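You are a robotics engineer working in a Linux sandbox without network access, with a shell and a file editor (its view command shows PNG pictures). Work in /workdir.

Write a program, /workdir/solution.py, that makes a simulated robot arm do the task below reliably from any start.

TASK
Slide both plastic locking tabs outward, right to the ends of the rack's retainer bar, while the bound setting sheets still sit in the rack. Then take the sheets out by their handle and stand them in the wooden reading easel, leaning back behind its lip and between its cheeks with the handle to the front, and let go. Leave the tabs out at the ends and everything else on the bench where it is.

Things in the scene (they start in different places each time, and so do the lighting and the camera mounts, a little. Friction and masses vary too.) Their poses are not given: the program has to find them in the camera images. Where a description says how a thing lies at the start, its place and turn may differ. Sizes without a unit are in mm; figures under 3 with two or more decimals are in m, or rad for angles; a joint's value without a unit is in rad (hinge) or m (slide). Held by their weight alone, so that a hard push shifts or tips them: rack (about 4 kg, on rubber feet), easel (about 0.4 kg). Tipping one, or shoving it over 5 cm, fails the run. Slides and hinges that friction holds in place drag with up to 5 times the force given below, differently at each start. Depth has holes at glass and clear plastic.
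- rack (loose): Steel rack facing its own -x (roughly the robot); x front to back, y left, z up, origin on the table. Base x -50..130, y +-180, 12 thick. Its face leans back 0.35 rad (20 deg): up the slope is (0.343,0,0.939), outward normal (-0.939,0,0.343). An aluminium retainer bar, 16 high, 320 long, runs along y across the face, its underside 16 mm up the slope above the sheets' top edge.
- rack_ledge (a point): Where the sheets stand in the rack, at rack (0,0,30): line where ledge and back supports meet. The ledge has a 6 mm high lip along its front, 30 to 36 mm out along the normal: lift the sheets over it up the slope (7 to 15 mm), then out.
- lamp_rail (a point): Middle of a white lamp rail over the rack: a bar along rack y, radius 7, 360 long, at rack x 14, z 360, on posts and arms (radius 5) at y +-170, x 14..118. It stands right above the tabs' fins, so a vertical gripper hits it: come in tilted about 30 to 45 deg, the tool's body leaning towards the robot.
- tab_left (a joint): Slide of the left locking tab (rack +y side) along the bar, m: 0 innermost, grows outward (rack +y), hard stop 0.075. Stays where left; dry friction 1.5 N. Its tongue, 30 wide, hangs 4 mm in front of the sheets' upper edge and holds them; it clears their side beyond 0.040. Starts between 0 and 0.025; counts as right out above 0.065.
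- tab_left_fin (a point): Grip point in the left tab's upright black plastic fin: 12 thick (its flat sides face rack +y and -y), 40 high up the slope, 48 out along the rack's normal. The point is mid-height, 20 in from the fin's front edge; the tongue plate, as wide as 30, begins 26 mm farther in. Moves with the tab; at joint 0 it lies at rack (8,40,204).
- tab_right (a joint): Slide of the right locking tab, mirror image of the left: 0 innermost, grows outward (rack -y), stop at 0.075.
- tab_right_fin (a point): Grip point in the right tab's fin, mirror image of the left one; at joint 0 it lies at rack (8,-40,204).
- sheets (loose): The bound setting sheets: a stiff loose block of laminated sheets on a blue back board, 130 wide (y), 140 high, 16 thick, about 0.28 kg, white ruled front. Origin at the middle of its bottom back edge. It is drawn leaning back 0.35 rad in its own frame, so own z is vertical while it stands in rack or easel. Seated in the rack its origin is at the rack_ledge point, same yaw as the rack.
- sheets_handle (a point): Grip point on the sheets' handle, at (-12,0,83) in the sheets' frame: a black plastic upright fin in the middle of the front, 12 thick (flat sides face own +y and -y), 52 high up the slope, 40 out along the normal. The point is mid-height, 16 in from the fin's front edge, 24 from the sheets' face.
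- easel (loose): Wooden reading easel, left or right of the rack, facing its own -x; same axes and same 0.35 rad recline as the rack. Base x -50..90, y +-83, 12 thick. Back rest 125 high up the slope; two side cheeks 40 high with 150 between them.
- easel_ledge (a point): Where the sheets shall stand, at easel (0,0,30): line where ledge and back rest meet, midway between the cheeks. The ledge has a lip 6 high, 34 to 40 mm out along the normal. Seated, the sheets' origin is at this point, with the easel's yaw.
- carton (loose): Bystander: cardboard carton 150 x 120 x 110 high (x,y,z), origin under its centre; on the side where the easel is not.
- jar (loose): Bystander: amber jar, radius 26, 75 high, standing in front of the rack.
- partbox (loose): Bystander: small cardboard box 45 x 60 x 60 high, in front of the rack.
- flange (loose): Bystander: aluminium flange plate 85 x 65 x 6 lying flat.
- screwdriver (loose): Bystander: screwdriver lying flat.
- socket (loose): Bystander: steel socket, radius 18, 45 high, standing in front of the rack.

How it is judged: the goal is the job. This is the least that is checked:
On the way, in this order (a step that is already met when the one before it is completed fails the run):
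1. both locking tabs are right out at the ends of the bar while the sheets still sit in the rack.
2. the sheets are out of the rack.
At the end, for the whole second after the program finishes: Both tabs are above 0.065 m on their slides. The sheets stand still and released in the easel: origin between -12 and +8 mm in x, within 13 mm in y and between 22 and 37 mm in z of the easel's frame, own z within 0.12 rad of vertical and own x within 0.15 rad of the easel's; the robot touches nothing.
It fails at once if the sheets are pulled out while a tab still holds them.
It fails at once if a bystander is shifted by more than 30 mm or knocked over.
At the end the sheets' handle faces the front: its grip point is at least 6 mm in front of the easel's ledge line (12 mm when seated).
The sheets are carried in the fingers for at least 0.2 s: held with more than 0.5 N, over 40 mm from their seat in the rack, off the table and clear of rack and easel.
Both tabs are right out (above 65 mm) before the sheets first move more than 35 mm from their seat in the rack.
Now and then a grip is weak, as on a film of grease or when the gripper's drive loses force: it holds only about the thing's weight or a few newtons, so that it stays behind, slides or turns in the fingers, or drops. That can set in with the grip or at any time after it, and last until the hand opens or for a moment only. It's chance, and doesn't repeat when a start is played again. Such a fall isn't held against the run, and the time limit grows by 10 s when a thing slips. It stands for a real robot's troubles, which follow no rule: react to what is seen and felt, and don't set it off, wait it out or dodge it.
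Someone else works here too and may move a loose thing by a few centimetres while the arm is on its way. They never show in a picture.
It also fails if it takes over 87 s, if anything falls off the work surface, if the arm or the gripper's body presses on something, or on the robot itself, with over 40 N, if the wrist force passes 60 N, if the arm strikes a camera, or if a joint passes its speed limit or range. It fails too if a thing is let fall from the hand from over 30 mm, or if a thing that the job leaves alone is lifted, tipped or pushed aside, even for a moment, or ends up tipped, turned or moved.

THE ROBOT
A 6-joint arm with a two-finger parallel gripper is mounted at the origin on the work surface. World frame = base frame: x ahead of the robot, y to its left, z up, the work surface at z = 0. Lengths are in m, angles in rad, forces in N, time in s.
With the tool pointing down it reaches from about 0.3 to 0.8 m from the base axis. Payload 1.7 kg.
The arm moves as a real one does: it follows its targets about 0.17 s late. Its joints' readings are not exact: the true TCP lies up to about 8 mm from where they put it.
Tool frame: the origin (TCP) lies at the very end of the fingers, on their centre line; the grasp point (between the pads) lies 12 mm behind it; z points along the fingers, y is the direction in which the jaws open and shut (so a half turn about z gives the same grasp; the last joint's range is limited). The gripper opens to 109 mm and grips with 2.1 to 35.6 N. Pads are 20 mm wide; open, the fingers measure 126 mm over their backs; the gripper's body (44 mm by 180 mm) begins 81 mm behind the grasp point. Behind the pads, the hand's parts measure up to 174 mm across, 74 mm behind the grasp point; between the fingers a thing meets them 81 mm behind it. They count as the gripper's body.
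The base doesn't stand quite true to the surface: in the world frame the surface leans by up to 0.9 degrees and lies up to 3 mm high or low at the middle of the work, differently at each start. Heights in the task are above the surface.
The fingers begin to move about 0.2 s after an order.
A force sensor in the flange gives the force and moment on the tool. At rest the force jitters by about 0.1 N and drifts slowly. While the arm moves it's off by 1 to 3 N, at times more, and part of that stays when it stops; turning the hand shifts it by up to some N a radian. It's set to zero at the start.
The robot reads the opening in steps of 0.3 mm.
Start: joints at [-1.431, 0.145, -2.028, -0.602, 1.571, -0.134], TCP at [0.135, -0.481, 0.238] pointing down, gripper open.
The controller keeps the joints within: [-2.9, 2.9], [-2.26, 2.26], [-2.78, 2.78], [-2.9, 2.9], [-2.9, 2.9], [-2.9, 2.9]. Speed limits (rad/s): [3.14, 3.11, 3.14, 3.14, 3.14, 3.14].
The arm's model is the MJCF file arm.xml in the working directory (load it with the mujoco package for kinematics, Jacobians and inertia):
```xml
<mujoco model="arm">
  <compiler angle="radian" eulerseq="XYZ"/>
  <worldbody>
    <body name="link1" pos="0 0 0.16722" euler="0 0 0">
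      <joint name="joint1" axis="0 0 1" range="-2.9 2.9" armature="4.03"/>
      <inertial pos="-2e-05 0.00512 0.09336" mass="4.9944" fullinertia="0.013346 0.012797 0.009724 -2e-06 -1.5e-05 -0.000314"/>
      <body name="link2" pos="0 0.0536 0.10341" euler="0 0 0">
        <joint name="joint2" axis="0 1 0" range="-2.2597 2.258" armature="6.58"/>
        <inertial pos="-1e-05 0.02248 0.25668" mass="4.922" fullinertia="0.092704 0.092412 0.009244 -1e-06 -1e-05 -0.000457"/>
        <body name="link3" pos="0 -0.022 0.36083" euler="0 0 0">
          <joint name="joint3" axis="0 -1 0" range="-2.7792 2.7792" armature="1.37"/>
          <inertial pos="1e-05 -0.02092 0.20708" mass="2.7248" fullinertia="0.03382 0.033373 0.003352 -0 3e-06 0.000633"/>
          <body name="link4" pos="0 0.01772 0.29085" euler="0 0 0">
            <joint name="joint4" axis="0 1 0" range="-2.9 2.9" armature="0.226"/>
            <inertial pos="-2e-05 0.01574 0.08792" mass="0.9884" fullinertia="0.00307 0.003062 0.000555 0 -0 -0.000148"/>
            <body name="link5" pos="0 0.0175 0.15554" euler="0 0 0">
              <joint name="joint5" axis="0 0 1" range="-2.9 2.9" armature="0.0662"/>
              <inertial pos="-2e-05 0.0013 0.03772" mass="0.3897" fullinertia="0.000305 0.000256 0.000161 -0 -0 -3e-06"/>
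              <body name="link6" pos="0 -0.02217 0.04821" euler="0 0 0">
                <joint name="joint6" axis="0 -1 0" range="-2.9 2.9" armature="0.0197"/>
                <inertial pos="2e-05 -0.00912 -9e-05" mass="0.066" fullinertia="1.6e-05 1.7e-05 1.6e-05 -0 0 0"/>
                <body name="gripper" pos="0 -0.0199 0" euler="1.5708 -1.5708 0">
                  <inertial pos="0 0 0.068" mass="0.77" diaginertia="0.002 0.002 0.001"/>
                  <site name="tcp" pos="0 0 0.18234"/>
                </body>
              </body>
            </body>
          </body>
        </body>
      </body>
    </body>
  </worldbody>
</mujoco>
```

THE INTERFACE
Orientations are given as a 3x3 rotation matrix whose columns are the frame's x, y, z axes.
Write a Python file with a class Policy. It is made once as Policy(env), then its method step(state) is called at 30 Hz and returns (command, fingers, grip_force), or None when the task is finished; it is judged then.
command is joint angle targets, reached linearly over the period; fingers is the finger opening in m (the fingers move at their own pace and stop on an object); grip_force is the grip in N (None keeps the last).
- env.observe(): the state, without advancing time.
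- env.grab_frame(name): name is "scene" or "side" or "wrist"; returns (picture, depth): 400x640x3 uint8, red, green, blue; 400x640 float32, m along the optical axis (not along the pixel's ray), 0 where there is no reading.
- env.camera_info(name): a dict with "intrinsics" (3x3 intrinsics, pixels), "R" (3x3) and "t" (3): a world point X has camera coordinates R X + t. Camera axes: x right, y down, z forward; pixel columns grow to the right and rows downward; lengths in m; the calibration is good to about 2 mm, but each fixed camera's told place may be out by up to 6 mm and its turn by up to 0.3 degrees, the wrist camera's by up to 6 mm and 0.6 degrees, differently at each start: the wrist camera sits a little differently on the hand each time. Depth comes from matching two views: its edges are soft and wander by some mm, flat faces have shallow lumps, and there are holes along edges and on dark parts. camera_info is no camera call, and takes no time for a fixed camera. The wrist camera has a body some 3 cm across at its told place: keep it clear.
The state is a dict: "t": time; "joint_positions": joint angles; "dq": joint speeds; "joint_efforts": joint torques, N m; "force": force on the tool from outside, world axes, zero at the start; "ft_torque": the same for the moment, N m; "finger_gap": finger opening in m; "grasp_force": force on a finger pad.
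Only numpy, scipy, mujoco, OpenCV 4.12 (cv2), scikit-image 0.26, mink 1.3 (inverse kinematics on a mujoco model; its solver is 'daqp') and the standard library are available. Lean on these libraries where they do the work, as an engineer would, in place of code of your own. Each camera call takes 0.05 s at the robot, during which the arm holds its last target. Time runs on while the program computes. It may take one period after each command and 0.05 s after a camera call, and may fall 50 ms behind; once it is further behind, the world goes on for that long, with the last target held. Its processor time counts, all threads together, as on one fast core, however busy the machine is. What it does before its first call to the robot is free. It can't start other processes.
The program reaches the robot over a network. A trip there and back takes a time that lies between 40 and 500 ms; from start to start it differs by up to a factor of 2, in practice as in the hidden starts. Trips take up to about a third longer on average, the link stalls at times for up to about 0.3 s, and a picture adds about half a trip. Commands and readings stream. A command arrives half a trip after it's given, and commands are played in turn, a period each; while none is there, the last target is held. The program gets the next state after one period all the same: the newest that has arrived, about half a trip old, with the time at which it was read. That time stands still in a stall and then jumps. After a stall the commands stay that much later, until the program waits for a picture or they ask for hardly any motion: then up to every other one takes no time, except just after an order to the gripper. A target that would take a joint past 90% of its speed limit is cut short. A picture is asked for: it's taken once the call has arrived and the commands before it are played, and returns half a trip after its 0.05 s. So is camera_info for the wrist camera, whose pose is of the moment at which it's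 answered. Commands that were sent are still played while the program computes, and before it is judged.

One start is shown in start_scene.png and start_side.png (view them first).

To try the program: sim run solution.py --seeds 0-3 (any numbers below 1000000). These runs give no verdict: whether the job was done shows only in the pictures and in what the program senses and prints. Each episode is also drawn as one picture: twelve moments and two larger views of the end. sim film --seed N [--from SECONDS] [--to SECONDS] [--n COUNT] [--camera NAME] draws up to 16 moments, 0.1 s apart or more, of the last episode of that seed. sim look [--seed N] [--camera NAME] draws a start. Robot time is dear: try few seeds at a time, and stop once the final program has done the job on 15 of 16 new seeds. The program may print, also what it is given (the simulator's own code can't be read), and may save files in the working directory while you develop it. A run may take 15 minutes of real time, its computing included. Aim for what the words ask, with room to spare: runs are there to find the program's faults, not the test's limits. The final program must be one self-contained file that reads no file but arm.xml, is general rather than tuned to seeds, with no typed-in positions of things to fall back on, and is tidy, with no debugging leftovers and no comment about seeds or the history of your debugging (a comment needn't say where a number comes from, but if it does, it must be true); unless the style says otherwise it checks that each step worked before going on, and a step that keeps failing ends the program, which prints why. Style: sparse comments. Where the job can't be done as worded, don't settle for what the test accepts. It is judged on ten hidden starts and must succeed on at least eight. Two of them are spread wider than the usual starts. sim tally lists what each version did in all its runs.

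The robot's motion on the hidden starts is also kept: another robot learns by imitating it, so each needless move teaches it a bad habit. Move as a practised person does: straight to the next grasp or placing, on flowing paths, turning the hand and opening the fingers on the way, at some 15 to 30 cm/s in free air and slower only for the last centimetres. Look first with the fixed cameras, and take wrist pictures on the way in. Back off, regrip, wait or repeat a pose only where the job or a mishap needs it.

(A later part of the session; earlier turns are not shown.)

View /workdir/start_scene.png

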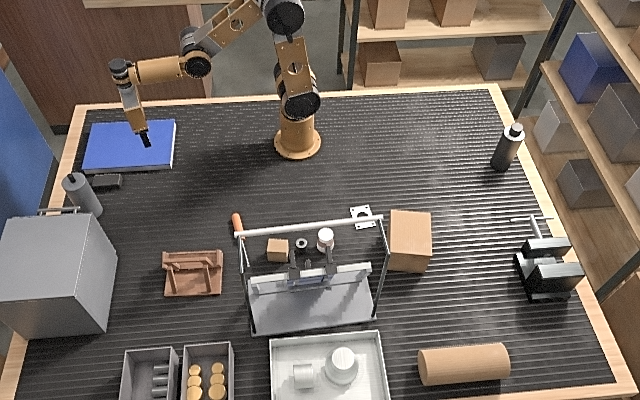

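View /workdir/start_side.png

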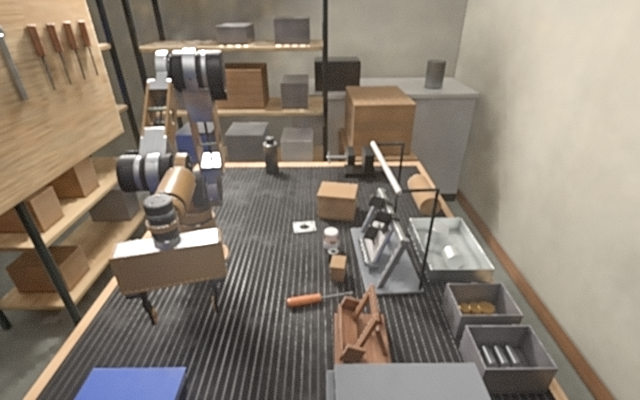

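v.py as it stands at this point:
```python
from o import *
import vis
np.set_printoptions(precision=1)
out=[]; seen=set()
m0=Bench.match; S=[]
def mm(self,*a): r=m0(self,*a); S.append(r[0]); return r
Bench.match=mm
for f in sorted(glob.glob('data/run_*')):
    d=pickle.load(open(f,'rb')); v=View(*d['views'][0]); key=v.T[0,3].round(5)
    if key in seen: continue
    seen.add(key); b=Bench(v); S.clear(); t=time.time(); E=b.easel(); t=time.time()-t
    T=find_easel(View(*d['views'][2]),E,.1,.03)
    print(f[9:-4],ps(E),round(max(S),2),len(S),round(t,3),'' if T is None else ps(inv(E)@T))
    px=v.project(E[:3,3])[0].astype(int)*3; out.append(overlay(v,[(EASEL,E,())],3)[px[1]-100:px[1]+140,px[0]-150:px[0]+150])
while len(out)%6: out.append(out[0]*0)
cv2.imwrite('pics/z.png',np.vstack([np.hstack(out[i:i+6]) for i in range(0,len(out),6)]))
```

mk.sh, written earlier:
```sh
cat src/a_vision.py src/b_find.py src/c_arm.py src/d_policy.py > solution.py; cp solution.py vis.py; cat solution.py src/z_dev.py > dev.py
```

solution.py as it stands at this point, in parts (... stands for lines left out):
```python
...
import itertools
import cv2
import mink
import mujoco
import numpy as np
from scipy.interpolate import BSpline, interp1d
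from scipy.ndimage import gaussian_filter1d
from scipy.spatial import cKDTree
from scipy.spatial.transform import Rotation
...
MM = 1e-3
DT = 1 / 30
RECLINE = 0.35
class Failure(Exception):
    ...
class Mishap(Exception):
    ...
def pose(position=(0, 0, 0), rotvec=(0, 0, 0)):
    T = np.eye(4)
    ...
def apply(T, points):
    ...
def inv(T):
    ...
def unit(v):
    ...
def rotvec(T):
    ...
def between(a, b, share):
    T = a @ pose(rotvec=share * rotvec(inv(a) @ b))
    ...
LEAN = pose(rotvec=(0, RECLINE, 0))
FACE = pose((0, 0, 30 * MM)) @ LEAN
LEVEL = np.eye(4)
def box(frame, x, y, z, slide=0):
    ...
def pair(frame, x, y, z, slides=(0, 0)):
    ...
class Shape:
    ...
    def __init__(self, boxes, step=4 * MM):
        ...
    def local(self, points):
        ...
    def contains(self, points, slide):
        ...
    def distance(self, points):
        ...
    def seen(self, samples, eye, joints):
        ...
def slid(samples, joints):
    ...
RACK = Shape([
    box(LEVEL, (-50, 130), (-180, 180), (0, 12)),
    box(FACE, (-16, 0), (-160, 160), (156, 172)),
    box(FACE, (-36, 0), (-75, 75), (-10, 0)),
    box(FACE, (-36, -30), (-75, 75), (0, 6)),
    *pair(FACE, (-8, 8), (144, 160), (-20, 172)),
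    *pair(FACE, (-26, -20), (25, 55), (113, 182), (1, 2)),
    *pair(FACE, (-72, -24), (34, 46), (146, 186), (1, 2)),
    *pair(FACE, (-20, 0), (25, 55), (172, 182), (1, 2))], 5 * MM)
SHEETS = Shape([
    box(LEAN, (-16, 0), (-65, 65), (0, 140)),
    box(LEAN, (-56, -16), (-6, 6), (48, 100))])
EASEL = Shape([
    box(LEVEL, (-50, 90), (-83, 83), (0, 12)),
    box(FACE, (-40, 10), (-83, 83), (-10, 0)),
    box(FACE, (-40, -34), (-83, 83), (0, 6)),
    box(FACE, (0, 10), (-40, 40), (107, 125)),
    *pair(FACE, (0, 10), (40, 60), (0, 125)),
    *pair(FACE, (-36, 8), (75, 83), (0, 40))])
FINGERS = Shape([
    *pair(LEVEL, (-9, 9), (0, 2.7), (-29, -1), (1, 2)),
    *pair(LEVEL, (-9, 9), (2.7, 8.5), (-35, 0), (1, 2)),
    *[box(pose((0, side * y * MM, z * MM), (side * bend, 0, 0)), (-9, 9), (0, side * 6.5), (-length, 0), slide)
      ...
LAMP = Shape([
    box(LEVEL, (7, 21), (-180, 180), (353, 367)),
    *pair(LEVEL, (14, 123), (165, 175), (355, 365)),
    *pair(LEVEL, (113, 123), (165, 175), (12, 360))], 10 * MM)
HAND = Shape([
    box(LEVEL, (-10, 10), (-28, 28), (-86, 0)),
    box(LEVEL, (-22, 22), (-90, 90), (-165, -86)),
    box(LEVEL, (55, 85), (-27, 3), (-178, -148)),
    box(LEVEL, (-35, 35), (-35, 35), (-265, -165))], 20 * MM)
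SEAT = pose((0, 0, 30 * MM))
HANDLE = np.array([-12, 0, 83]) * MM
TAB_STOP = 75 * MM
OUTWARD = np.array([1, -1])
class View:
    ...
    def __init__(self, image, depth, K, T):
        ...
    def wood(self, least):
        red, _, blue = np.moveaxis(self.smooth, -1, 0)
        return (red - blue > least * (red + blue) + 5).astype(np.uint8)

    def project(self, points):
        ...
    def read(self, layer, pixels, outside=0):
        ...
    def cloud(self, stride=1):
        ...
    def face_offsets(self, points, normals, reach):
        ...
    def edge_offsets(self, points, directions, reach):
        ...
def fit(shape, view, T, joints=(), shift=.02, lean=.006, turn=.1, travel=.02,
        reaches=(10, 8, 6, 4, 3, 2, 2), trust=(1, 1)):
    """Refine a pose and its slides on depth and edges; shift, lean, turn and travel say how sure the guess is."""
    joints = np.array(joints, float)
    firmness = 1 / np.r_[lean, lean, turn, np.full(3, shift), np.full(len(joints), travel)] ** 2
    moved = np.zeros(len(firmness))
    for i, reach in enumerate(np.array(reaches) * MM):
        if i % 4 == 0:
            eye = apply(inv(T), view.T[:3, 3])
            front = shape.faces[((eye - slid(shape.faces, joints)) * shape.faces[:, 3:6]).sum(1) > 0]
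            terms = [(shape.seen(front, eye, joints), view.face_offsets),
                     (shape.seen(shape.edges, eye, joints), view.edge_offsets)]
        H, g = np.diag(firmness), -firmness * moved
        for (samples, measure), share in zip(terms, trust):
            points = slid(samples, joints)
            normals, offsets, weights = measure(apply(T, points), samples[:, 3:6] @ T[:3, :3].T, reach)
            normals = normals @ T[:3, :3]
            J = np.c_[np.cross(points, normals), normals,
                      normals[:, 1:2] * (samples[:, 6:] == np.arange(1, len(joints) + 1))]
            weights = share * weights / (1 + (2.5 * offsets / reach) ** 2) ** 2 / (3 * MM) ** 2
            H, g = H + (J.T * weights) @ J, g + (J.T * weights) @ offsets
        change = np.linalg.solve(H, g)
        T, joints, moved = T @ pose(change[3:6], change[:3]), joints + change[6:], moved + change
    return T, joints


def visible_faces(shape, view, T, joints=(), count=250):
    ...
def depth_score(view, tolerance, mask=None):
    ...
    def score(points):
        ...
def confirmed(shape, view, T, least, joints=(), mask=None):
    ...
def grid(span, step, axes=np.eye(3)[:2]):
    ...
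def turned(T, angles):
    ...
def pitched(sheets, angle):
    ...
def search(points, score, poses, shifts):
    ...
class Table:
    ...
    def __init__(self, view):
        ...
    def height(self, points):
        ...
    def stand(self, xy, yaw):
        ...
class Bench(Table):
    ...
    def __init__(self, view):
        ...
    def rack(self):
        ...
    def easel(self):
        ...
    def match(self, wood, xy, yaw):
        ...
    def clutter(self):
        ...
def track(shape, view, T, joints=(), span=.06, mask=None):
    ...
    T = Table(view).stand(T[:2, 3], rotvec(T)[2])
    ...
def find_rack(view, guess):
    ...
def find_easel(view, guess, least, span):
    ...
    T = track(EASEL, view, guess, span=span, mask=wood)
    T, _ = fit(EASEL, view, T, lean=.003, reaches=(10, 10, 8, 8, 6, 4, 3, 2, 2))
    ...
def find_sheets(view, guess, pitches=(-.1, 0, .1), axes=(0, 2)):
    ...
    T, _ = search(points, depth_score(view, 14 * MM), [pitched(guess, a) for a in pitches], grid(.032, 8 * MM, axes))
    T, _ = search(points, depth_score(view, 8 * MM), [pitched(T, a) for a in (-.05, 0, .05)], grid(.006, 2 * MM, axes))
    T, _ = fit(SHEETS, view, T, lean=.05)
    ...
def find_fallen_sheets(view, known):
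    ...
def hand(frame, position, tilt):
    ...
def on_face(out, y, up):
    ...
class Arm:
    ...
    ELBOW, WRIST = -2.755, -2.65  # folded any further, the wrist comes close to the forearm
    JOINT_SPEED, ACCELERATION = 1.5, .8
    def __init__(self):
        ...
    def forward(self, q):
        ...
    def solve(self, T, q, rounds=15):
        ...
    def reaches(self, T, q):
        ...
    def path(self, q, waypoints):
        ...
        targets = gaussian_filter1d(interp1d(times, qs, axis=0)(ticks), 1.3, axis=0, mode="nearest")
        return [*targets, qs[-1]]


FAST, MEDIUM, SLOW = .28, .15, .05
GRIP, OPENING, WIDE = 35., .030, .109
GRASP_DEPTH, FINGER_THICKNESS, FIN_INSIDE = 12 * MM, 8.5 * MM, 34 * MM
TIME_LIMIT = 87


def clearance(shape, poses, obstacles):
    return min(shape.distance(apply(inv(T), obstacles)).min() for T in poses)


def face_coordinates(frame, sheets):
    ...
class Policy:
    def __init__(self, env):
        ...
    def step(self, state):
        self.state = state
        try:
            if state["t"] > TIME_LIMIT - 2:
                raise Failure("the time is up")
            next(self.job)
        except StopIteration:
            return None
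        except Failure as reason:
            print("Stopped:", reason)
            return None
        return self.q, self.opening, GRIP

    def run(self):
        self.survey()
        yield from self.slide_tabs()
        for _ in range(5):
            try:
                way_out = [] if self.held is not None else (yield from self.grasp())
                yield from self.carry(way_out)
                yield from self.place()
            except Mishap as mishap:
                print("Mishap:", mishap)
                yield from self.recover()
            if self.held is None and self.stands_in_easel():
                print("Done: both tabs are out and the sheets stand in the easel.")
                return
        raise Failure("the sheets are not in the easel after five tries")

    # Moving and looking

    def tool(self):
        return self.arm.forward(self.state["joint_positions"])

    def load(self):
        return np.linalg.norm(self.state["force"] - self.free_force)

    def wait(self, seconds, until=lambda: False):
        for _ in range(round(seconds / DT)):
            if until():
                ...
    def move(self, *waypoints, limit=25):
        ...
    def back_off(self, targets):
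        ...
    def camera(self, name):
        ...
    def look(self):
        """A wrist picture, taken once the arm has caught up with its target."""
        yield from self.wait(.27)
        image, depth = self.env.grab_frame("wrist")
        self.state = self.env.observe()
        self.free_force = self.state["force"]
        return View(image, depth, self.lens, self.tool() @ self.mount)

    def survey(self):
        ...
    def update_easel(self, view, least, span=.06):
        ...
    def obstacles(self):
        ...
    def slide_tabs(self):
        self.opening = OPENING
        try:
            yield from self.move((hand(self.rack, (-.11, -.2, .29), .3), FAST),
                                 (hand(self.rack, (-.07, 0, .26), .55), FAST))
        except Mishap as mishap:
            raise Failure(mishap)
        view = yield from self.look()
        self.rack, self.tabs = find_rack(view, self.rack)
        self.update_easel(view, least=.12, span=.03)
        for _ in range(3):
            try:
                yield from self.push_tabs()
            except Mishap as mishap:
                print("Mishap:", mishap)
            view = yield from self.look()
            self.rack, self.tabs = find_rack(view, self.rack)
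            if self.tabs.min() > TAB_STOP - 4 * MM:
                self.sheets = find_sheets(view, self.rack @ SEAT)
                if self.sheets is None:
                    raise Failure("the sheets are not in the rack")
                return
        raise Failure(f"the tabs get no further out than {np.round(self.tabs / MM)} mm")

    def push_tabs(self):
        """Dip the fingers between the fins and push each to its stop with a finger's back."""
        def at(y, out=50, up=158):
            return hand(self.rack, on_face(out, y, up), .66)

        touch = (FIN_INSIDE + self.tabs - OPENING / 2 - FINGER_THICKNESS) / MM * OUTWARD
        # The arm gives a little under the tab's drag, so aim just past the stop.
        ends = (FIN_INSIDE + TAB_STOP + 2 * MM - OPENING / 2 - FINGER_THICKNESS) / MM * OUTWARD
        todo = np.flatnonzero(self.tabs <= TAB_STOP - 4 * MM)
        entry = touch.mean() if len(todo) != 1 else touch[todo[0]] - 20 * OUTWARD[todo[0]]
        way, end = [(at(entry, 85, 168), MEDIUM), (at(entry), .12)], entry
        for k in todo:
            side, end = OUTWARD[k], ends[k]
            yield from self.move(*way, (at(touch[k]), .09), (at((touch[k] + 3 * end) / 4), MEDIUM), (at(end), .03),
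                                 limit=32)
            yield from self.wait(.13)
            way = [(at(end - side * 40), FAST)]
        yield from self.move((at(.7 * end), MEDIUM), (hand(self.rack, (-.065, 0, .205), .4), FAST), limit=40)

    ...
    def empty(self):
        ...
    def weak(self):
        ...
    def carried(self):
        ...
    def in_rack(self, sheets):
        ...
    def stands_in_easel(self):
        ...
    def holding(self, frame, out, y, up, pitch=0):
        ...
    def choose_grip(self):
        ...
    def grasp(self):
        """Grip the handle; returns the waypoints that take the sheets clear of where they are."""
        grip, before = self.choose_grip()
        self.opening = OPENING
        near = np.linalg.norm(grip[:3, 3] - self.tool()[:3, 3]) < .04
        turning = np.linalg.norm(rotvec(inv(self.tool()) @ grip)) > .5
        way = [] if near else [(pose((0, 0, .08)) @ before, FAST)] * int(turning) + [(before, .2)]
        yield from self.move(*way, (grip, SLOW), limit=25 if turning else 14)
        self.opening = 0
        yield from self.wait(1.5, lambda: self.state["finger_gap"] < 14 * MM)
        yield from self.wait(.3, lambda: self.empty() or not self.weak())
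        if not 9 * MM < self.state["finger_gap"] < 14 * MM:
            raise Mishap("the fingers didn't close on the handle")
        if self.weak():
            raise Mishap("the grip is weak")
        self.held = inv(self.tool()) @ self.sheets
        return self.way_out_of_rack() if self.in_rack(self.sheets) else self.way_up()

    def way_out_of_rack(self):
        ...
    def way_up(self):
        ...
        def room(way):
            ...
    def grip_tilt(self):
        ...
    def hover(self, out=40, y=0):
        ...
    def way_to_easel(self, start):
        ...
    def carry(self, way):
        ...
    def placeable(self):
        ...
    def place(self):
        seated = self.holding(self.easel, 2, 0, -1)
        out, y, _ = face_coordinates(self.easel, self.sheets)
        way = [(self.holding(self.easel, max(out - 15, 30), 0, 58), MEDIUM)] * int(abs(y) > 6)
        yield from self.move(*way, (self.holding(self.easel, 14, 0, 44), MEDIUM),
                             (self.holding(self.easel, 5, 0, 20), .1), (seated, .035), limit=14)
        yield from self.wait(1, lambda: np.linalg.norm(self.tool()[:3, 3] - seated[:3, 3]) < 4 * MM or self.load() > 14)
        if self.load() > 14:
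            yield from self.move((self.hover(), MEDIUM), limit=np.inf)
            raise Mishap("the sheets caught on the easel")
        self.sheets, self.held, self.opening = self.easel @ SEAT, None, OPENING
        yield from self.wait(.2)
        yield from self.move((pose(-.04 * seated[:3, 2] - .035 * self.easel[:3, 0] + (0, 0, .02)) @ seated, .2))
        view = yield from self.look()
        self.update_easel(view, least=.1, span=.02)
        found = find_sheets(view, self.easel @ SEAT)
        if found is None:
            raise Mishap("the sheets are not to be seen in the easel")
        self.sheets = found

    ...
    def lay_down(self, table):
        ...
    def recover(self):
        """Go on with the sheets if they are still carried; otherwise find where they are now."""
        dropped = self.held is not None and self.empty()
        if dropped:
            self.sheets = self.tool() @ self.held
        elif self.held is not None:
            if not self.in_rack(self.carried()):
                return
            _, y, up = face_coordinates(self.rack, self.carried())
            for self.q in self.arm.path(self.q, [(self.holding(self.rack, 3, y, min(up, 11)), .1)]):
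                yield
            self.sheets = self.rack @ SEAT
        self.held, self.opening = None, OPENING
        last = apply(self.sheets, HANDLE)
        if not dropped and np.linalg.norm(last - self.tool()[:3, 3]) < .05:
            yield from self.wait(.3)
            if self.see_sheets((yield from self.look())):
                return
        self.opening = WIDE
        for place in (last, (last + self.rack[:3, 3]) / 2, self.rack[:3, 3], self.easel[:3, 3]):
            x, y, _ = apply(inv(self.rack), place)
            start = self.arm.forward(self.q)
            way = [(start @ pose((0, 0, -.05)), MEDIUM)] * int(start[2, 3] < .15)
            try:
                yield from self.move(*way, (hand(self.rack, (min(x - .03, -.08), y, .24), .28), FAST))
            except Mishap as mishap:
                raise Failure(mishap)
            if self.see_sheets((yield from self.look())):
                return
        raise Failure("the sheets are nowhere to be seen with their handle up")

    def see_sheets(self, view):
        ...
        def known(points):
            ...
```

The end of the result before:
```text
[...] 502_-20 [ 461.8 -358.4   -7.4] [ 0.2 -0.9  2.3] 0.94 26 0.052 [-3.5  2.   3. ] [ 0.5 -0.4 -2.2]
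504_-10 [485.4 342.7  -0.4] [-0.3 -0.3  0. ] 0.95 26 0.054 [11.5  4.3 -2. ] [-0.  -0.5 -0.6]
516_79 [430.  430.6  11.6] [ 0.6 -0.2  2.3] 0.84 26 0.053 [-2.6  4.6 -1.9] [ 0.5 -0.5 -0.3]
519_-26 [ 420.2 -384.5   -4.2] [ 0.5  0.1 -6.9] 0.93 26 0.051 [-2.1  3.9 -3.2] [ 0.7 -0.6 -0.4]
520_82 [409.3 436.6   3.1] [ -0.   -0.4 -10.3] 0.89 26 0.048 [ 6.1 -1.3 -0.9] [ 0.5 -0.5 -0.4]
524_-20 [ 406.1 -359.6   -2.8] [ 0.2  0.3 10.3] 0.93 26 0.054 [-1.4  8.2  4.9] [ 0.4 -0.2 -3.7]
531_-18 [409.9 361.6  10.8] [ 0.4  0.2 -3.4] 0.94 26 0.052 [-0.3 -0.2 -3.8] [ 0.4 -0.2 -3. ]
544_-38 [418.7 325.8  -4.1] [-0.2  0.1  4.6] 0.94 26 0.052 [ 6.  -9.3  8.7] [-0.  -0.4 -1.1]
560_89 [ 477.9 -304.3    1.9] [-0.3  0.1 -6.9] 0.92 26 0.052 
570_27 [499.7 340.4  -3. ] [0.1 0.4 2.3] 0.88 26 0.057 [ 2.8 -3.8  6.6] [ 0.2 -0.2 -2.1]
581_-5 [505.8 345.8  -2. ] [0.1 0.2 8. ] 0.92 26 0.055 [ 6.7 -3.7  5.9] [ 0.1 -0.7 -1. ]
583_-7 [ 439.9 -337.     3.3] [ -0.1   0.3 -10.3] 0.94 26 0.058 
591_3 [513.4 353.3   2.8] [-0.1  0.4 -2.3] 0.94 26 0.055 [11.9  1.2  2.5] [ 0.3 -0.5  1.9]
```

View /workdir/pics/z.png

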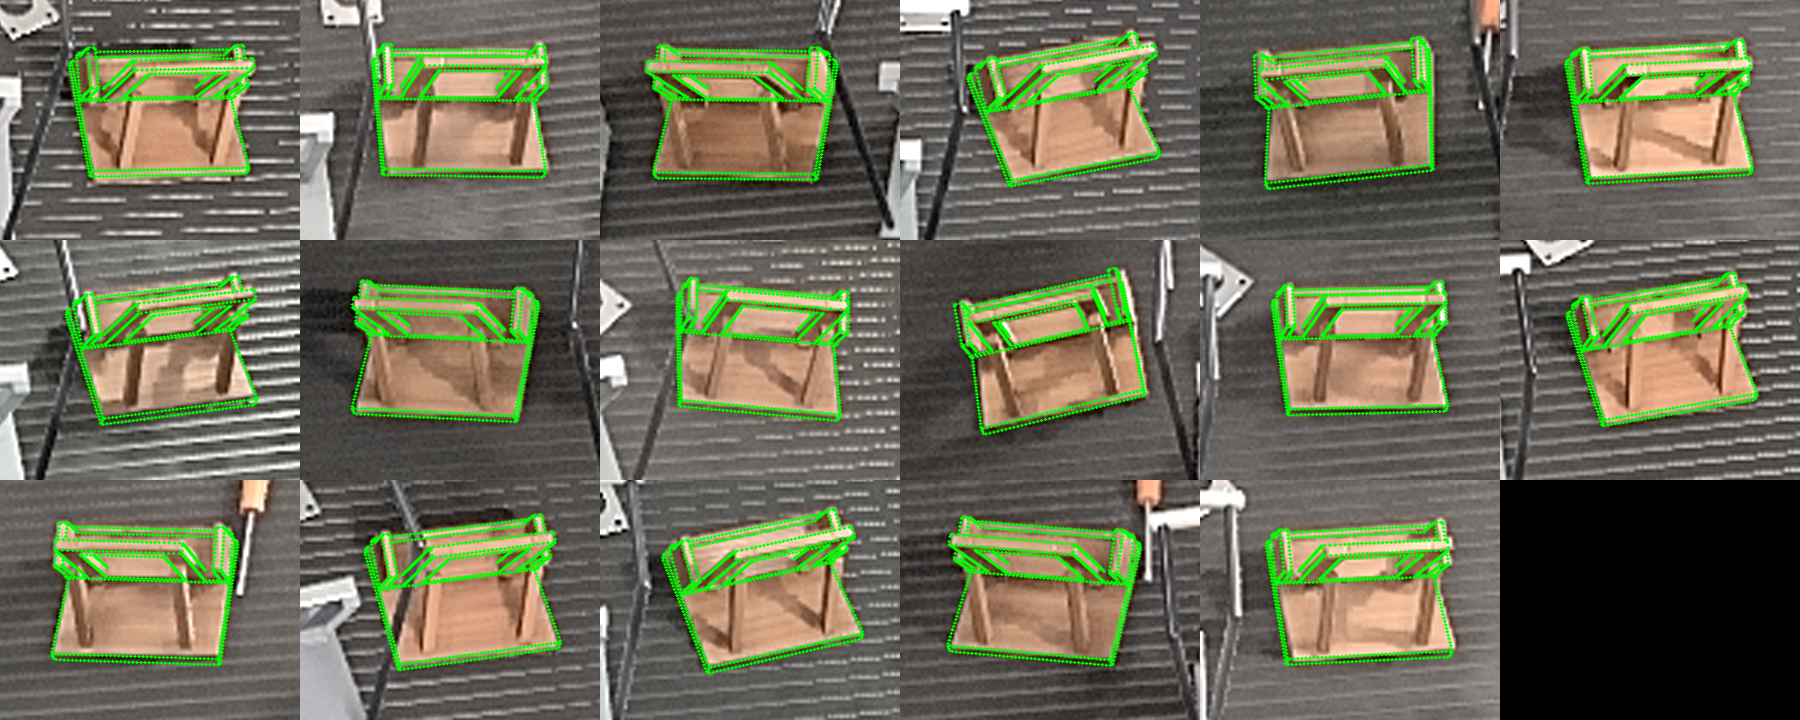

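```bash
cd /workdir; python - <<'E'
s=open('src/a_vision.py').read()
s=s.replace('''        red, _, blue = np.moveaxis(self.smooth, -1, 0)
        return (red - blue > least * (red + blue) + 5).astype(np.uint8)
''','''        """Pixels that are this much redder than most of the picture."""
        red, _, blue = np.moveaxis(self.smooth, -1, 0)
        redness = (red - blue) / (red + blue + 20)
        return (redness > least + np.percentile(redness[::8, ::8], 35)).astype(np.uint8)
''')
s=s.replace('''    joints = np.array(joints, float)
''','''    joints = np.array(joints, float)
''').replace('''"""Refine a pose and its slides on depth and edges; shift, lean, turn and travel say how sure the guess is."""''','''"""Refine a pose and its slides on depth and colour edges.

    shift, lean, turn and travel are the guess's likely errors, reaches each round's search range in mm,
    and trust the weights of depth and edges.
    """''')
open('src/a_vision.py','w').write(s)
s=open('src/b_find.py').read()
s=s.replace("wood(.14)","wood(.11)")
open('src/b_find.py','w').write(s)
s=open('src/d_policy.py').read()
s=s.replace('''        yield from self.wait(.27)
''','''        yield from self.wait(.27)
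        yield from self.wait(.8, lambda: self.distance_to(self.arm.forward(self.q)) < 8 * MM)
''')
s=s.replace('''    def load(self):''','''    def distance_to(self, T):
        return np.linalg.norm(T[:3, 3] - self.tool()[:3, 3])

    def load(self):''')
s=s.replace("np.linalg.norm(self.tool()[:3, 3] - seated[:3, 3]) < 4 * MM","self.distance_to(seated) < 4 * MM").replace("near = np.linalg.norm(grip[:3, 3] - self.tool()[:3, 3]) < .04\n        ","").replace("np.linalg.norm(last - self.tool()[:3, 3]) < .05","self.distance_to(pose(last)) < .05")
s=s.replace('''        way = [] if near else [(pose((0, 0, .08)) @ before, FAST)] * int(turning) + [(before, .2)]
''','''        way = [(pose((0, 0, .08)) @ before, FAST), (before, .2)] if turning else [(before, .2)]
        if self.distance_to(grip) < .04:
            way = []
''')
s=s.replace("MEDIUM)] * int(abs(y) > 6)","MEDIUM)] if abs(y) > 6 else []").replace("MEDIUM)] * int(start[2, 3] < .15)","MEDIUM)] if start[2, 3] < .15 else []")
s=s.replace('''        self.update_easel(view, least=.12, span=.03)
''','''        self.easel = Table(view).stand(self.easel[:2, 3], rotvec(self.easel)[2])
        self.update_easel(view, least=.12, span=.03)
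''')
s=s.replace('''                print("Done: both tabs are out and the sheets stand in the easel.")
''','''                place = apply(inv(self.easel), self.sheets[:3, 3])
                print(f"Done: tabs out at {np.round(self.tabs / MM)} mm, sheets at easel {np.round(place / MM)} mm")
''')
s=s.replace('''            except Mishap as mishap:
                print("Mishap:", mishap)
                yield from self.recover()''','''            except Mishap as mishap:
                print("Mishap:", mishap)
                yield from self.recover()''')
s=s.replace('''        except Failure as reason:''','''        except (Failure, Mishap) as reason:''')
s=s.replace('''        try:
            yield from self.move((hand(self.rack, (-.11, -.2, .29), .3), FAST),
                                 (hand(self.rack, (-.07, 0, .26), .55), FAST))
        except Mishap as mishap:
            raise Failure(mishap)
''','''        yield from self.move((hand(self.rack, (-.11, -.2, .29), .3), FAST),
                             (hand(self.rack, (-.07, 0, .26), .55), FAST))
''').replace('''            try:
                yield from self.move(*way, (hand(self.rack, (min(x - .03, -.08), y, .24), .28), FAST))
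            except Mishap as mishap:
                raise Failure(mishap)
''','''            yield from self.move(*way, (hand(self.rack, (min(x - .03, -.08), y, .24), .28), FAST))
''')
s=s.replace('''            except Mishap as mishap:
                print("Mishap:", mishap)
            view = yield from self.look()
''','''            except Mishap as mishap:
                print("Mishap:", mishap)
            yield from self.move((hand(self.rack, (-.02, .7 * self.along_rack(), .2), .6), MEDIUM),
                                 (hand(self.rack, (-.065, 0, .205), .4), FAST), limit=40)
            view = yield from self.look()
''').replace(".7 * self.along_rack()",".7 * y").replace('''            yield from self.move((hand(self.rack, (-.02, .7''','''            y = apply(inv(self.rack), self.arm.forward(self.q)[:3, 3])[1]
            yield from self.move((hand(self.rack, (-.02, .7''').replace("(-.02, .7 * y, .2), .6)","(0, .7 * y, .197), .64)")
s=s.replace('''        yield from self.move((at(.7 * end), MEDIUM), (hand(self.rack, (-.065, 0, .205), .4), FAST), limit=40)
''','').replace("way, end = [(at(entry, 85, 168), MEDIUM), (at(entry), .12)], entry","way = [(at(entry, 85, 168), MEDIUM), (at(entry), .12)]")
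s=s.replace("TAB_STOP - 4 * MM","TAB_OUT").replace("TIME_LIMIT = 87","TAB_OUT = TAB_STOP - 4 * MM\nTIME_LIMIT = 87")
open('src/d_policy.py','w').write(s)
E
sh mk.sh; python v.py | cut -c1-70;  python kin.py | awk '{print $1,$2,$3,$7,$11,$15,$17}' | paste - - - | head -5; awk 'length>120{print FILENAME": "FNR}' solution.py; sed -n '/^FAST/,$p' solution.py
```

```text
445_109 [415.6 443.3  -9.2] [-0.5 -0.7 -2.3] 0.93 26 0.057 [ 8.8 -0.9 
461_39 [407.  370.3   0.6] [ 0.7 -0.1 -8. ] 0.92 26 0.053 [15.4 -6.1  
472_-103 [ 417.8 -432.9   -3.5] [ 0.7 -0.1 -4.6] 0.92 26 0.051 [ -3.4 
482_42 [389.7 404.6  -1.7] [ 0.8 -0.2  6.9] 0.92 26 0.05 [ 3.2 -5.8  9
502_-20 [ 461.1 -358.    -7.4] [ 0.2 -0.9  1.1] 0.95 26 0.049 [-2.8  1
504_-10 [485.  340.2  -0.4] [-0.3 -0.3  0. ] 0.94 26 0.051 [11.9  6.8 
516_79 [426.5 432.2  11.6] [ 0.6 -0.2  1.1] 0.86 26 0.053 [ 0.6  2.9 -
519_-26 [ 420.  -381.1   -4.2] [ 0.5  0.1 -8. ] 0.92 26 0.052 [-1.5  0
520_82 [409.8 439.    3.1] [ -0.   -0.4 -11.5] 0.87 26 0.052 [ 6.  -3.
524_-20 [ 406.2 -359.8   -2.8] [0.2 0.3 9.2] 0.92 26 0.055 [-1.4  8.2 
531_-18 [409.1 362.5  10.8] [ 0.4  0.2 -5.7] 0.94 26 0.051 [ 8.6  1.8 
544_-38 [418.8 325.9  -4.1] [-0.2  0.1  5.7] 0.92 26 0.052 [ 5.7 -9.6 
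560_89 [ 474.  -304.5    1.9] [-0.3  0.1 -4.6] 0.93 26 0.051 
570_27 [500.  340.9  -3. ] [0.1 0.4 1.1] 0.89 26 0.05 [ 2.5 -4.3  6.7]
581_-5 [504.3 345.5  -2. ] [0.1 0.2 6.9] 0.94 26 0.05 [ 8.2 -3.5  5.9]
583_-7 [ 439.8 -336.8    3.3] [ -0.1   0.3 -10.3] 0.93 26 0.053 
591_3 [513.5 353.8   2.8] [-0.1  0.4 -1.1] 0.95 26 0.042 [11.9  0.4  2
FAST, MEDIUM, SLOW = .28, .15, .05
GRIP, OPENING, WIDE = 35., .030, .109
GRASP_DEPTH, FINGER_THICKNESS, FIN_INSIDE = 12 * MM, 8.5 * MM, 34 * MM
TAB_OUT = TAB_STOP - 4 * MM
TIME_LIMIT = 87


def clearance(shape, poses, obstacles):
    return min(shape.distance(apply(inv(T), obstacles)).min() for T in poses)


def face_coordinates(frame, sheets):
    """The sheets' origin in a rack or easel: mm out along the normal, to the left and up the slope."""
    return apply(inv(frame @ FACE), sheets[:3, 3]) * (-1, 1, 1) / MM


class Policy:
    def __init__(self, env):
        self.env, self.arm = env, Arm()
        self.state = env.observe()
        self.q, self.opening = self.state["joint_positions"].copy(), WIDE
        self.free_force = self.state["force"]
        self.held = None  # the sheets' pose in the tool frame while they are gripped
        self.bystanders = np.empty((0, 3))
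        self.job = self.run()

    def step(self, state):
        self.state = state
        try:
            if state["t"] > TIME_LIMIT - 2:
                raise Failure("the time is up")
            next(self.job)
        except StopIteration:
            return None
        except (Failure, Mishap) as reason:
            print("Stopped:", reason)
            return None
        return self.q, self.opening, GRIP

    def run(self):
        self.survey()
        yield from self.slide_tabs()
        for _ in range(5):
            try:
                way_out = [] if self.held is not None else (yield from self.grasp())
                yield from self.carry(way_out)
                yield from self.place()
            except Mishap as mishap:
                print("Mishap:", mishap)
                yield from self.recover()
            if self.held is None and self.stands_in_easel():
                place = apply(inv(self.easel), self.sheets[:3, 3])
                print(f"Done: tabs out at {np.round(self.tabs / MM)} mm, sheets at easel {np.round(place / MM)} mm")
                return
        raise Failure("the sheets are not in the easel after five tries")

    # Moving and looking

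    def tool(self):
        return self.arm.forward(self.state["joint_positions"])

    def distance_to(self, T):
        return np.linalg.norm(T[:3, 3] - self.tool()[:3, 3])

    def load(self):
        return np.linalg.norm(self.state["force"] - self.free_force)

    def wait(self, seconds, until=lambda: False):
        for _ in range(round(seconds / DT)):
            if until():
                return
            yield

    def move(self, *waypoints, limit=25):
        """Follow a path, giving it up if the load passes the limit or the sheets slip."""
        targets = self.arm.path(self.q, waypoints)
        for i, self.q in enumerate(targets):
            yield
            if self.load() > limit:
                yield from self.back_off(targets[:i + 1])
                raise Mishap("the hand met something on its way")
            if self.held is not None and (self.empty() or self.weak() and self.in_rack(self.carried())):
                braking = np.minimum(i + np.cumsum([.75, .5, .25]), len(targets) - 1)
                for self.q in interp1d(range(len(targets)), targets, axis=0)(braking):
                    yield
                raise Mishap("the grip on the sheets gave way")

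    def back_off(self, targets):
        """Return to where the path was 15 mm before the hand was stopped."""
        poses = [self.arm.forward(q) for q in targets]
        away = np.linalg.norm(np.array(poses)[:, :3, 3] - self.tool()[:3, 3], axis=1)
        before = np.flatnonzero(away[:away.argmin()] > 15 * MM)
        for self.q in self.arm.path(self.q, [(poses[before.max(initial=0)], MEDIUM)]):
            yield

    def camera(self, name):
        info = self.env.camera_info(name)
        T = np.eye(4)
        T[:3, :3], T[:3, 3] = info["R"], info["t"]
        return info["intrinsics"], inv(T)

    def look(self):
        """A wrist picture, taken once the arm has caught up with its target."""
        yield from self.wait(.27)
        yield from self.wait(.8, lambda: self.distance_to(self.arm.forward(self.q)) < 8 * MM)
        image, depth = self.env.grab_frame("wrist")
        self.state = self.env.observe()
        self.free_force = self.state["force"]
        return View(image, depth, self.lens, self.tool() @ self.mount)

    def survey(self):
        """Find rack and easel in the scene camera, and the wrist camera's true mount from the fingers it sees."""
        self.bench = Bench(View(*self.env.grab_frame("scene"), *self.camera("scene")))
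        self.rack, self.easel = self.bench.rack(), self.bench.easel()
        view = View(*self.env.grab_frame("wrist"), *self.camera("wrist"))
        jaws = OUTWARD * self.state["finger_gap"] / 2
        T, _ = fit(FINGERS, view, self.tool(), jaws, .004, .002, .002, 1e-4, (15, 10, 8, 5, 4, 3), (1, 0))
        T, _ = fit(FINGERS, view, T, jaws, .004, .006, .006, 1e-4, (2, 1.5, 1.5))
        self.lens, self.mount = view.K, inv(T) @ view.T

    def update_easel(self, view, least, span=.06):
        found = find_easel(view, self.easel, least, span)
        if found is not None:
            self.easel = found
        return found is not None

    def obstacles(self):
        return np.vstack([apply(self.rack, slid(RACK.edges[::2], self.tabs * OUTWARD)),
                          apply(self.rack, LAMP.edges[:, :3]), apply(self.easel, EASEL.edges[::2, :3]),
                          self.bystanders])

    # The tabs

    def slide_tabs(self):
        self.opening = OPENING
        yield from self.move((hand(self.rack, (-.11, -.2, .29), .3), FAST),
                             (hand(self.rack, (-.07, 0, .26), .55), FAST))
        view = yield from self.look()
        self.rack, self.tabs = find_rack(view, self.rack)
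        self.easel = Table(view).stand(self.easel[:2, 3], rotvec(self.easel)[2])
        self.update_easel(view, least=.12, span=.03)
        for _ in range(3):
            try:
                yield from self.push_tabs()
            except Mishap as mishap:
                print("Mishap:", mishap)
            y = apply(inv(self.rack), self.arm.forward(self.q)[:3, 3])[1]
            yield from self.move((hand(self.rack, (0, .7 * y, .197), .64), MEDIUM),
                                 (hand(self.rack, (-.065, 0, .205), .4), FAST), limit=40)
            view = yield from self.look()
            self.rack, self.tabs = find_rack(view, self.rack)
            if self.tabs.min() > TAB_OUT:
                self.sheets = find_sheets(view, self.rack @ SEAT)
                if self.sheets is None:
                    raise Failure("the sheets are not in the rack")
                return
        raise Failure(f"the tabs get no further out than {np.round(self.tabs / MM)} mm")

    def push_tabs(self):
        """Dip the fingers between the fins and push each to its stop with a finger's back."""
        def at(y, out=50, up=158):
            return hand(self.rack, on_face(out, y, up), .66)

        touch = (FIN_INSIDE + self.tabs - OPENING / 2 - FINGER_THICKNESS) / MM * OUTWARD
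        # The arm gives a little under the tab's drag, so aim just past the stop.
        ends = (FIN_INSIDE + TAB_STOP + 2 * MM - OPENING / 2 - FINGER_THICKNESS) / MM * OUTWARD
        todo = np.flatnonzero(self.tabs <= TAB_OUT)
        entry = touch.mean() if len(todo) != 1 else touch[todo[0]] - 20 * OUTWARD[todo[0]]
        way = [(at(entry, 85, 168), MEDIUM), (at(entry), .12)]
        for k in todo:
            side, end = OUTWARD[k], ends[k]
            yield from self.move(*way, (at(touch[k]), .09), (at((touch[k] + 3 * end) / 4), MEDIUM), (at(end), .03),
                                 limit=32)
            yield from self.wait(.13)
            way = [(at(end - side * 40), FAST)]

    # The sheets

    def empty(self):
        return self.state["finger_gap"] < 6 * MM

    def weak(self):
        return self.state["grasp_force"] < .7 * GRIP

    def carried(self):
        return self.arm.forward(self.q) @ self.held

    def in_rack(self, sheets):
        out, y, up = face_coordinates(self.rack, sheets)
        return out < 26 and abs(y) < 30 and -6 < up < 25 and np.linalg.norm(rotvec(inv(self.rack) @ sheets)) < .35

    def stands_in_easel(self):
        T = inv(self.easel @ SEAT) @ self.sheets
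        x, y, z = T[:3, 3] / MM
        return -9 < x < 5 and abs(y) < 11 and abs(z) < 4.5 and np.linalg.norm(rotvec(T)) < .09

    def holding(self, frame, out, y, up, pitch=0):
        """Tool pose that puts the gripped sheets at a place before a rack's or easel's face."""
        return frame @ pose(on_face(out, y, up), (0, pitch, 0)) @ inv(self.held)

    def choose_grip(self):
        """Grip on the handle, and a pose to come in by, for which there is room here and, if possible, at the easel."""
        obstacles, fallback = self.obstacles(), None
        for tilt in (.4, .33, .5, .26, .6, .19, .7, .12, .8, 1., 1.2, 1.4):
            grip = hand(self.sheets, HANDLE, tilt) @ pose((0, 0, GRASP_DEPTH))
            before = hand(self.sheets, HANDLE + (-.04, 0, .03), tilt)
            poses = [grip]
            if self.in_rack(self.sheets):
                poses.append(pose(self.rack[:3, :3] @ (on_face(45, 0, 28) - on_face(0, 0, 0))) @ grip)
            if clearance(HAND, [grip, before], obstacles) > 8 * MM and all(self.arm.reaches(T, self.q) for T in poses):
                if self.arm.reaches(self.easel @ SEAT @ inv(self.sheets) @ grip, self.q):
                    return grip, before
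                fallback = fallback or (grip, before)
        if fallback is None:
            raise Failure("there is no room for the hand at the sheets' handle")
        return fallback

    def grasp(self):
        """Grip the handle; returns the waypoints that take the sheets clear of where they are."""
        grip, before = self.choose_grip()
        self.opening = OPENING
        turning = np.linalg.norm(rotvec(inv(self.tool()) @ grip)) > .5
        way = [(pose((0, 0, .08)) @ before, FAST), (before, .2)] if turning else [(before, .2)]
        if self.distance_to(grip) < .04:
            way = []
        yield from self.move(*way, (grip, SLOW), limit=25 if turning else 14)
        self.opening = 0
        yield from self.wait(1.5, lambda: self.state["finger_gap"] < 14 * MM)
        yield from self.wait(.3, lambda: self.empty() or not self.weak())
        if not 9 * MM < self.state["finger_gap"] < 14 * MM:
            raise Mishap("the fingers didn't close on the handle")
        if self.weak():
            raise Mishap("the grip is weak")
        self.held = inv(self.tool()) @ self.sheets
        return self.way_out_of_rack() if self.in_rack(self.sheets) else self.way_up()

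    def way_out_of_rack(self):
        """Over the lip, out from under the bar, then sideways in front of the tabs' fins."""
        out, y, _ = face_coordinates(self.rack, self.sheets)
        side = np.sign(apply(inv(self.rack), self.easel[:3, 3])[1])
        places = [(out + 1.5, y, 11, SLOW), (max(out + 3, 10), y, 11.5, SLOW), (max(out + 6, 24), y, 12, .1),
                  (65, y, 45, FAST), (105, side * 25, 50, FAST)]
        return [(self.holding(self.rack, *place), speed) for *place, speed in places]

    def way_up(self):
        """From wherever the sheets came to rest: of some ways to lift and right them, the one with the most room."""
        start, goal, obstacles = self.tool(), self.hover(85), self.obstacles()

        def room(way):
            poses = [between(a, b, share) for a, b in zip([start, *way], way) for share in (.5, 1)]
            if not all(self.arm.reaches(T, self.q) for T in way[:-1]):
                return -1
            return min(clearance(HAND, poses, obstacles),
                       clearance(SHEETS, [T @ self.held for T in poses[1:]], obstacles), .025)

        ways = []
        for back, righting in itertools.product((.02, .06, .1), (.4, .8)):
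            away = -back * self.rack[:3, 0]
            lifted = pose(away / 2 + (0, 0, .06)) @ start
            high = between(start, goal, righting)
            high[:3, 3] = *(start[:2, 3] + away[:2]), max(.18, lifted[2, 3] + .02)
            ways.append([lifted, high, goal])
        return list(zip(max(ways, key=room)[:2], (.1, FAST)))

    def grip_tilt(self):
        return np.arccos(-self.held[2, 2])

    def hover(self, out=40, y=0):
        """Before the easel, with the sheets tipped forward enough for the camera to see the ledge beneath them."""
        return self.holding(self.easel, out, y, 57, -np.clip(.6 - self.grip_tilt(), 0, .17))

    def way_to_easel(self, start):
        """Waypoints that keep the sheets in front of the tabs' fins and of the easel's near side."""
        out, y, _ = face_coordinates(self.rack, start @ self.held)
        way = [self.holding(self.rack, 105, y, 50)] if out < 90 and abs(y) < 100 else []
        beside = apply(inv(self.easel), start[:3, 3])[1] / MM
        for out, y in ((85, 165), (70, 70)):
            if abs(beside) > y + 10:
                via = self.hover(out, np.sign(beside) * y)
                before_rack, along_rack, _ = face_coordinates(self.rack, via @ self.held)
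                lacking = max(110 - before_rack, 0) * MM * (abs(along_rack) < 225)
                way.append(pose(-lacking * self.rack[:3, 0]) @ via)
        return [(T, FAST) for T in way]

    def carry(self, way):
        """Bring the sheets before the easel, and see there how they hang and where the easel now stands."""
        way = way + self.way_to_easel(way[-1][0] if way else self.arm.forward(self.q))
        # The sheets may hide the easel: then look from closer by, or from beside it.
        aside = (75, 105 * np.sign(apply(inv(self.easel), self.rack[:3, 3])[1]))
        for viewpoint in ((40, 0), (20, 0), aside) if self.grip_tilt() < .55 else (aside, (40, 0)):
            yield from self.move(*way, (self.hover(*viewpoint), FAST))
            view, way = (yield from self.look()), []
            self.sheets = None if self.empty() else find_sheets(view, self.tool() @ self.held, np.arange(-.4, 1.5, .1))
            if self.sheets is None:
                self.sheets = self.carried()
                raise Mishap("the sheets are not to be seen in the hand")
            self.held = inv(self.tool()) @ self.sheets
            if not self.placeable():
                yield from self.lay_down(Table(view))
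                raise Mishap("the sheets turned in the fingers and were laid down for a new grip")
            if self.update_easel(view, least=.025):
                return
        raise Failure("the wrist camera doesn't find the easel")

    def placeable(self):
        seated = self.holding(self.easel, 0, 0, 0)
        return self.arm.reaches(seated, self.q) and clearance(HAND, [seated], self.obstacles()) > 5 * MM

    def place(self):
        seated = self.holding(self.easel, 2, 0, -1)
        out, y, _ = face_coordinates(self.easel, self.sheets)
        way = [(self.holding(self.easel, max(out - 15, 30), 0, 58), MEDIUM)] if abs(y) > 6 else []
        yield from self.move(*way, (self.holding(self.easel, 14, 0, 44), MEDIUM),
                             (self.holding(self.easel, 5, 0, 20), .1), (seated, .035), limit=14)
        yield from self.wait(1, lambda: self.distance_to(seated) < 4 * MM or self.load() > 14)
        if self.load() > 14:
            yield from self.move((self.hover(), MEDIUM), limit=np.inf)
            raise Mishap("the sheets caught on the easel")
        self.sheets, self.held, self.opening = self.easel @ SEAT, None, OPENING
        yield from self.wait(.2)
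        yield from self.move((pose(-.04 * seated[:3, 2] - .035 * self.easel[:3, 0] + (0, 0, .02)) @ seated, .2))
        view = yield from self.look()
        self.update_easel(view, least=.1, span=.02)
        found = find_sheets(view, self.easel @ SEAT)
        if found is None:
            raise Mishap("the sheets are not to be seen in the easel")
        self.sheets = found

    # Mending mishaps

    def lay_down(self, table):
        """Lay the sheets on their back on the clearest patch of table near the easel."""
        taken = cKDTree(np.vstack([self.bench.clutter(), self.obstacles()])[:, :2])
        spots = apply(self.easel, grid(.14, .02) - (.2, 0, 0))[:, :2]
        merit = np.minimum(taken.query(spots)[0], .13) - .1 * np.linalg.norm(spots - self.easel[:2, 3], axis=1)
        for spot in spots[np.argsort(-merit)[:40]]:
            flat = table.stand(spot, rotvec(self.easel)[2]) @ pose((-.07, 0, MM), (0, np.pi / 2 - RECLINE, 0))
            down = flat @ inv(self.held)
            above = pose((0, 0, .13)) @ down
            if self.arm.reaches(down, self.q) and self.arm.reaches(above, self.q):
                yield from self.move((above, .2), (pose((0, 0, .03)) @ down, MEDIUM), (down, SLOW))
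                yield from self.wait(.15)
                self.sheets, self.held = flat, None
                return
        raise Failure("there is no place to lay the sheets down for a new grip")

    def recover(self):
        """Go on with the sheets if they are still carried; otherwise find where they are now."""
        dropped = self.held is not None and self.empty()
        if dropped:
            self.sheets = self.tool() @ self.held
        elif self.held is not None:
            if not self.in_rack(self.carried()):
                return
            _, y, up = face_coordinates(self.rack, self.carried())
            for self.q in self.arm.path(self.q, [(self.holding(self.rack, 3, y, min(up, 11)), .1)]):
                yield
            self.sheets = self.rack @ SEAT
        self.held, self.opening = None, OPENING
        last = apply(self.sheets, HANDLE)
        if not dropped and self.distance_to(pose(last)) < .05:
            yield from self.wait(.3)
            if self.see_sheets((yield from self.look())):
                return
        self.opening = WIDE
        for place in (last, (last + self.rack[:3, 3]) / 2, self.rack[:3, 3], self.easel[:3, 3]):
            x, y, _ = apply(inv(self.rack), place)
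            start = self.arm.forward(self.q)
            way = [(start @ pose((0, 0, -.05)), MEDIUM)] if start[2, 3] < .15 else []
            yield from self.move(*way, (hand(self.rack, (min(x - .03, -.08), y, .24), .28), FAST))
            if self.see_sheets((yield from self.look())):
                return
        raise Failure("the sheets are nowhere to be seen with their handle up")

    def see_sheets(self, view):
        """Look for the sheets where they were last, in rack and easel, then all over the picture."""
        def known(points):
            return ((RACK.distance(apply(inv(self.rack), points)) < 6 * MM)
                    | (EASEL.distance(apply(inv(self.easel), points)) < 6 * MM)
                    | (view.project(points)[1] < .19))

        self.update_easel(view, least=.2, span=.04)
        guesses = (find_sheets(view, T) for T in (self.sheets, self.rack @ SEAT, self.easel @ SEAT))
        found = next((T for T in guesses if T is not None), None)
        if found is None:
            found = find_fallen_sheets(view, known)
        if found is None:
            return False
        points = view.cloud(6)[(view.solid[::6, ::6] > 0) & (view.depth[::6, ::6] > 0)]
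        points = points[(points[:, 2] > .04) & (np.linalg.norm(points - found[:3, 3], axis=1) < .3)]
        self.sheets = found
        self.bystanders = points[~known(points) & (SHEETS.distance(apply(inv(found), points)) > 15 * MM)]
        return True
Traceback (most recent call last):
  File "/workdir/kin.py", line 38, in <module>
    trial(X,Y,yaw,ex,ey,eyaw)
    ~~~~~^^^^^^^^^^^^^^^^^^^^
  File "/workdir/kin.py", line 16, in trial
    r=p.step(st)
  File "/workdir/vis.py", line 572, in step
    next(self.job)
    ~~~~^^^^^^^^^^
  File "/workdir/vis.py", line 582, in run
    yield from self.slide_tabs()
  File "/workdir/vis.py", line 680, in slide_tabs
    self.easel = Table(view).stand(self.easel[:2, 3], rotvec(self.easel)[2])
                 ~~~~~^^^^^^
  File "/workdir/vis.py", line 310, in __init__
    flat = view.cloud(6)[view.depth[::6, ::6] > 0]
           ^^^^^^^^^^
AttributeError: 'NoneType' object has no attribute 'cloud'
```

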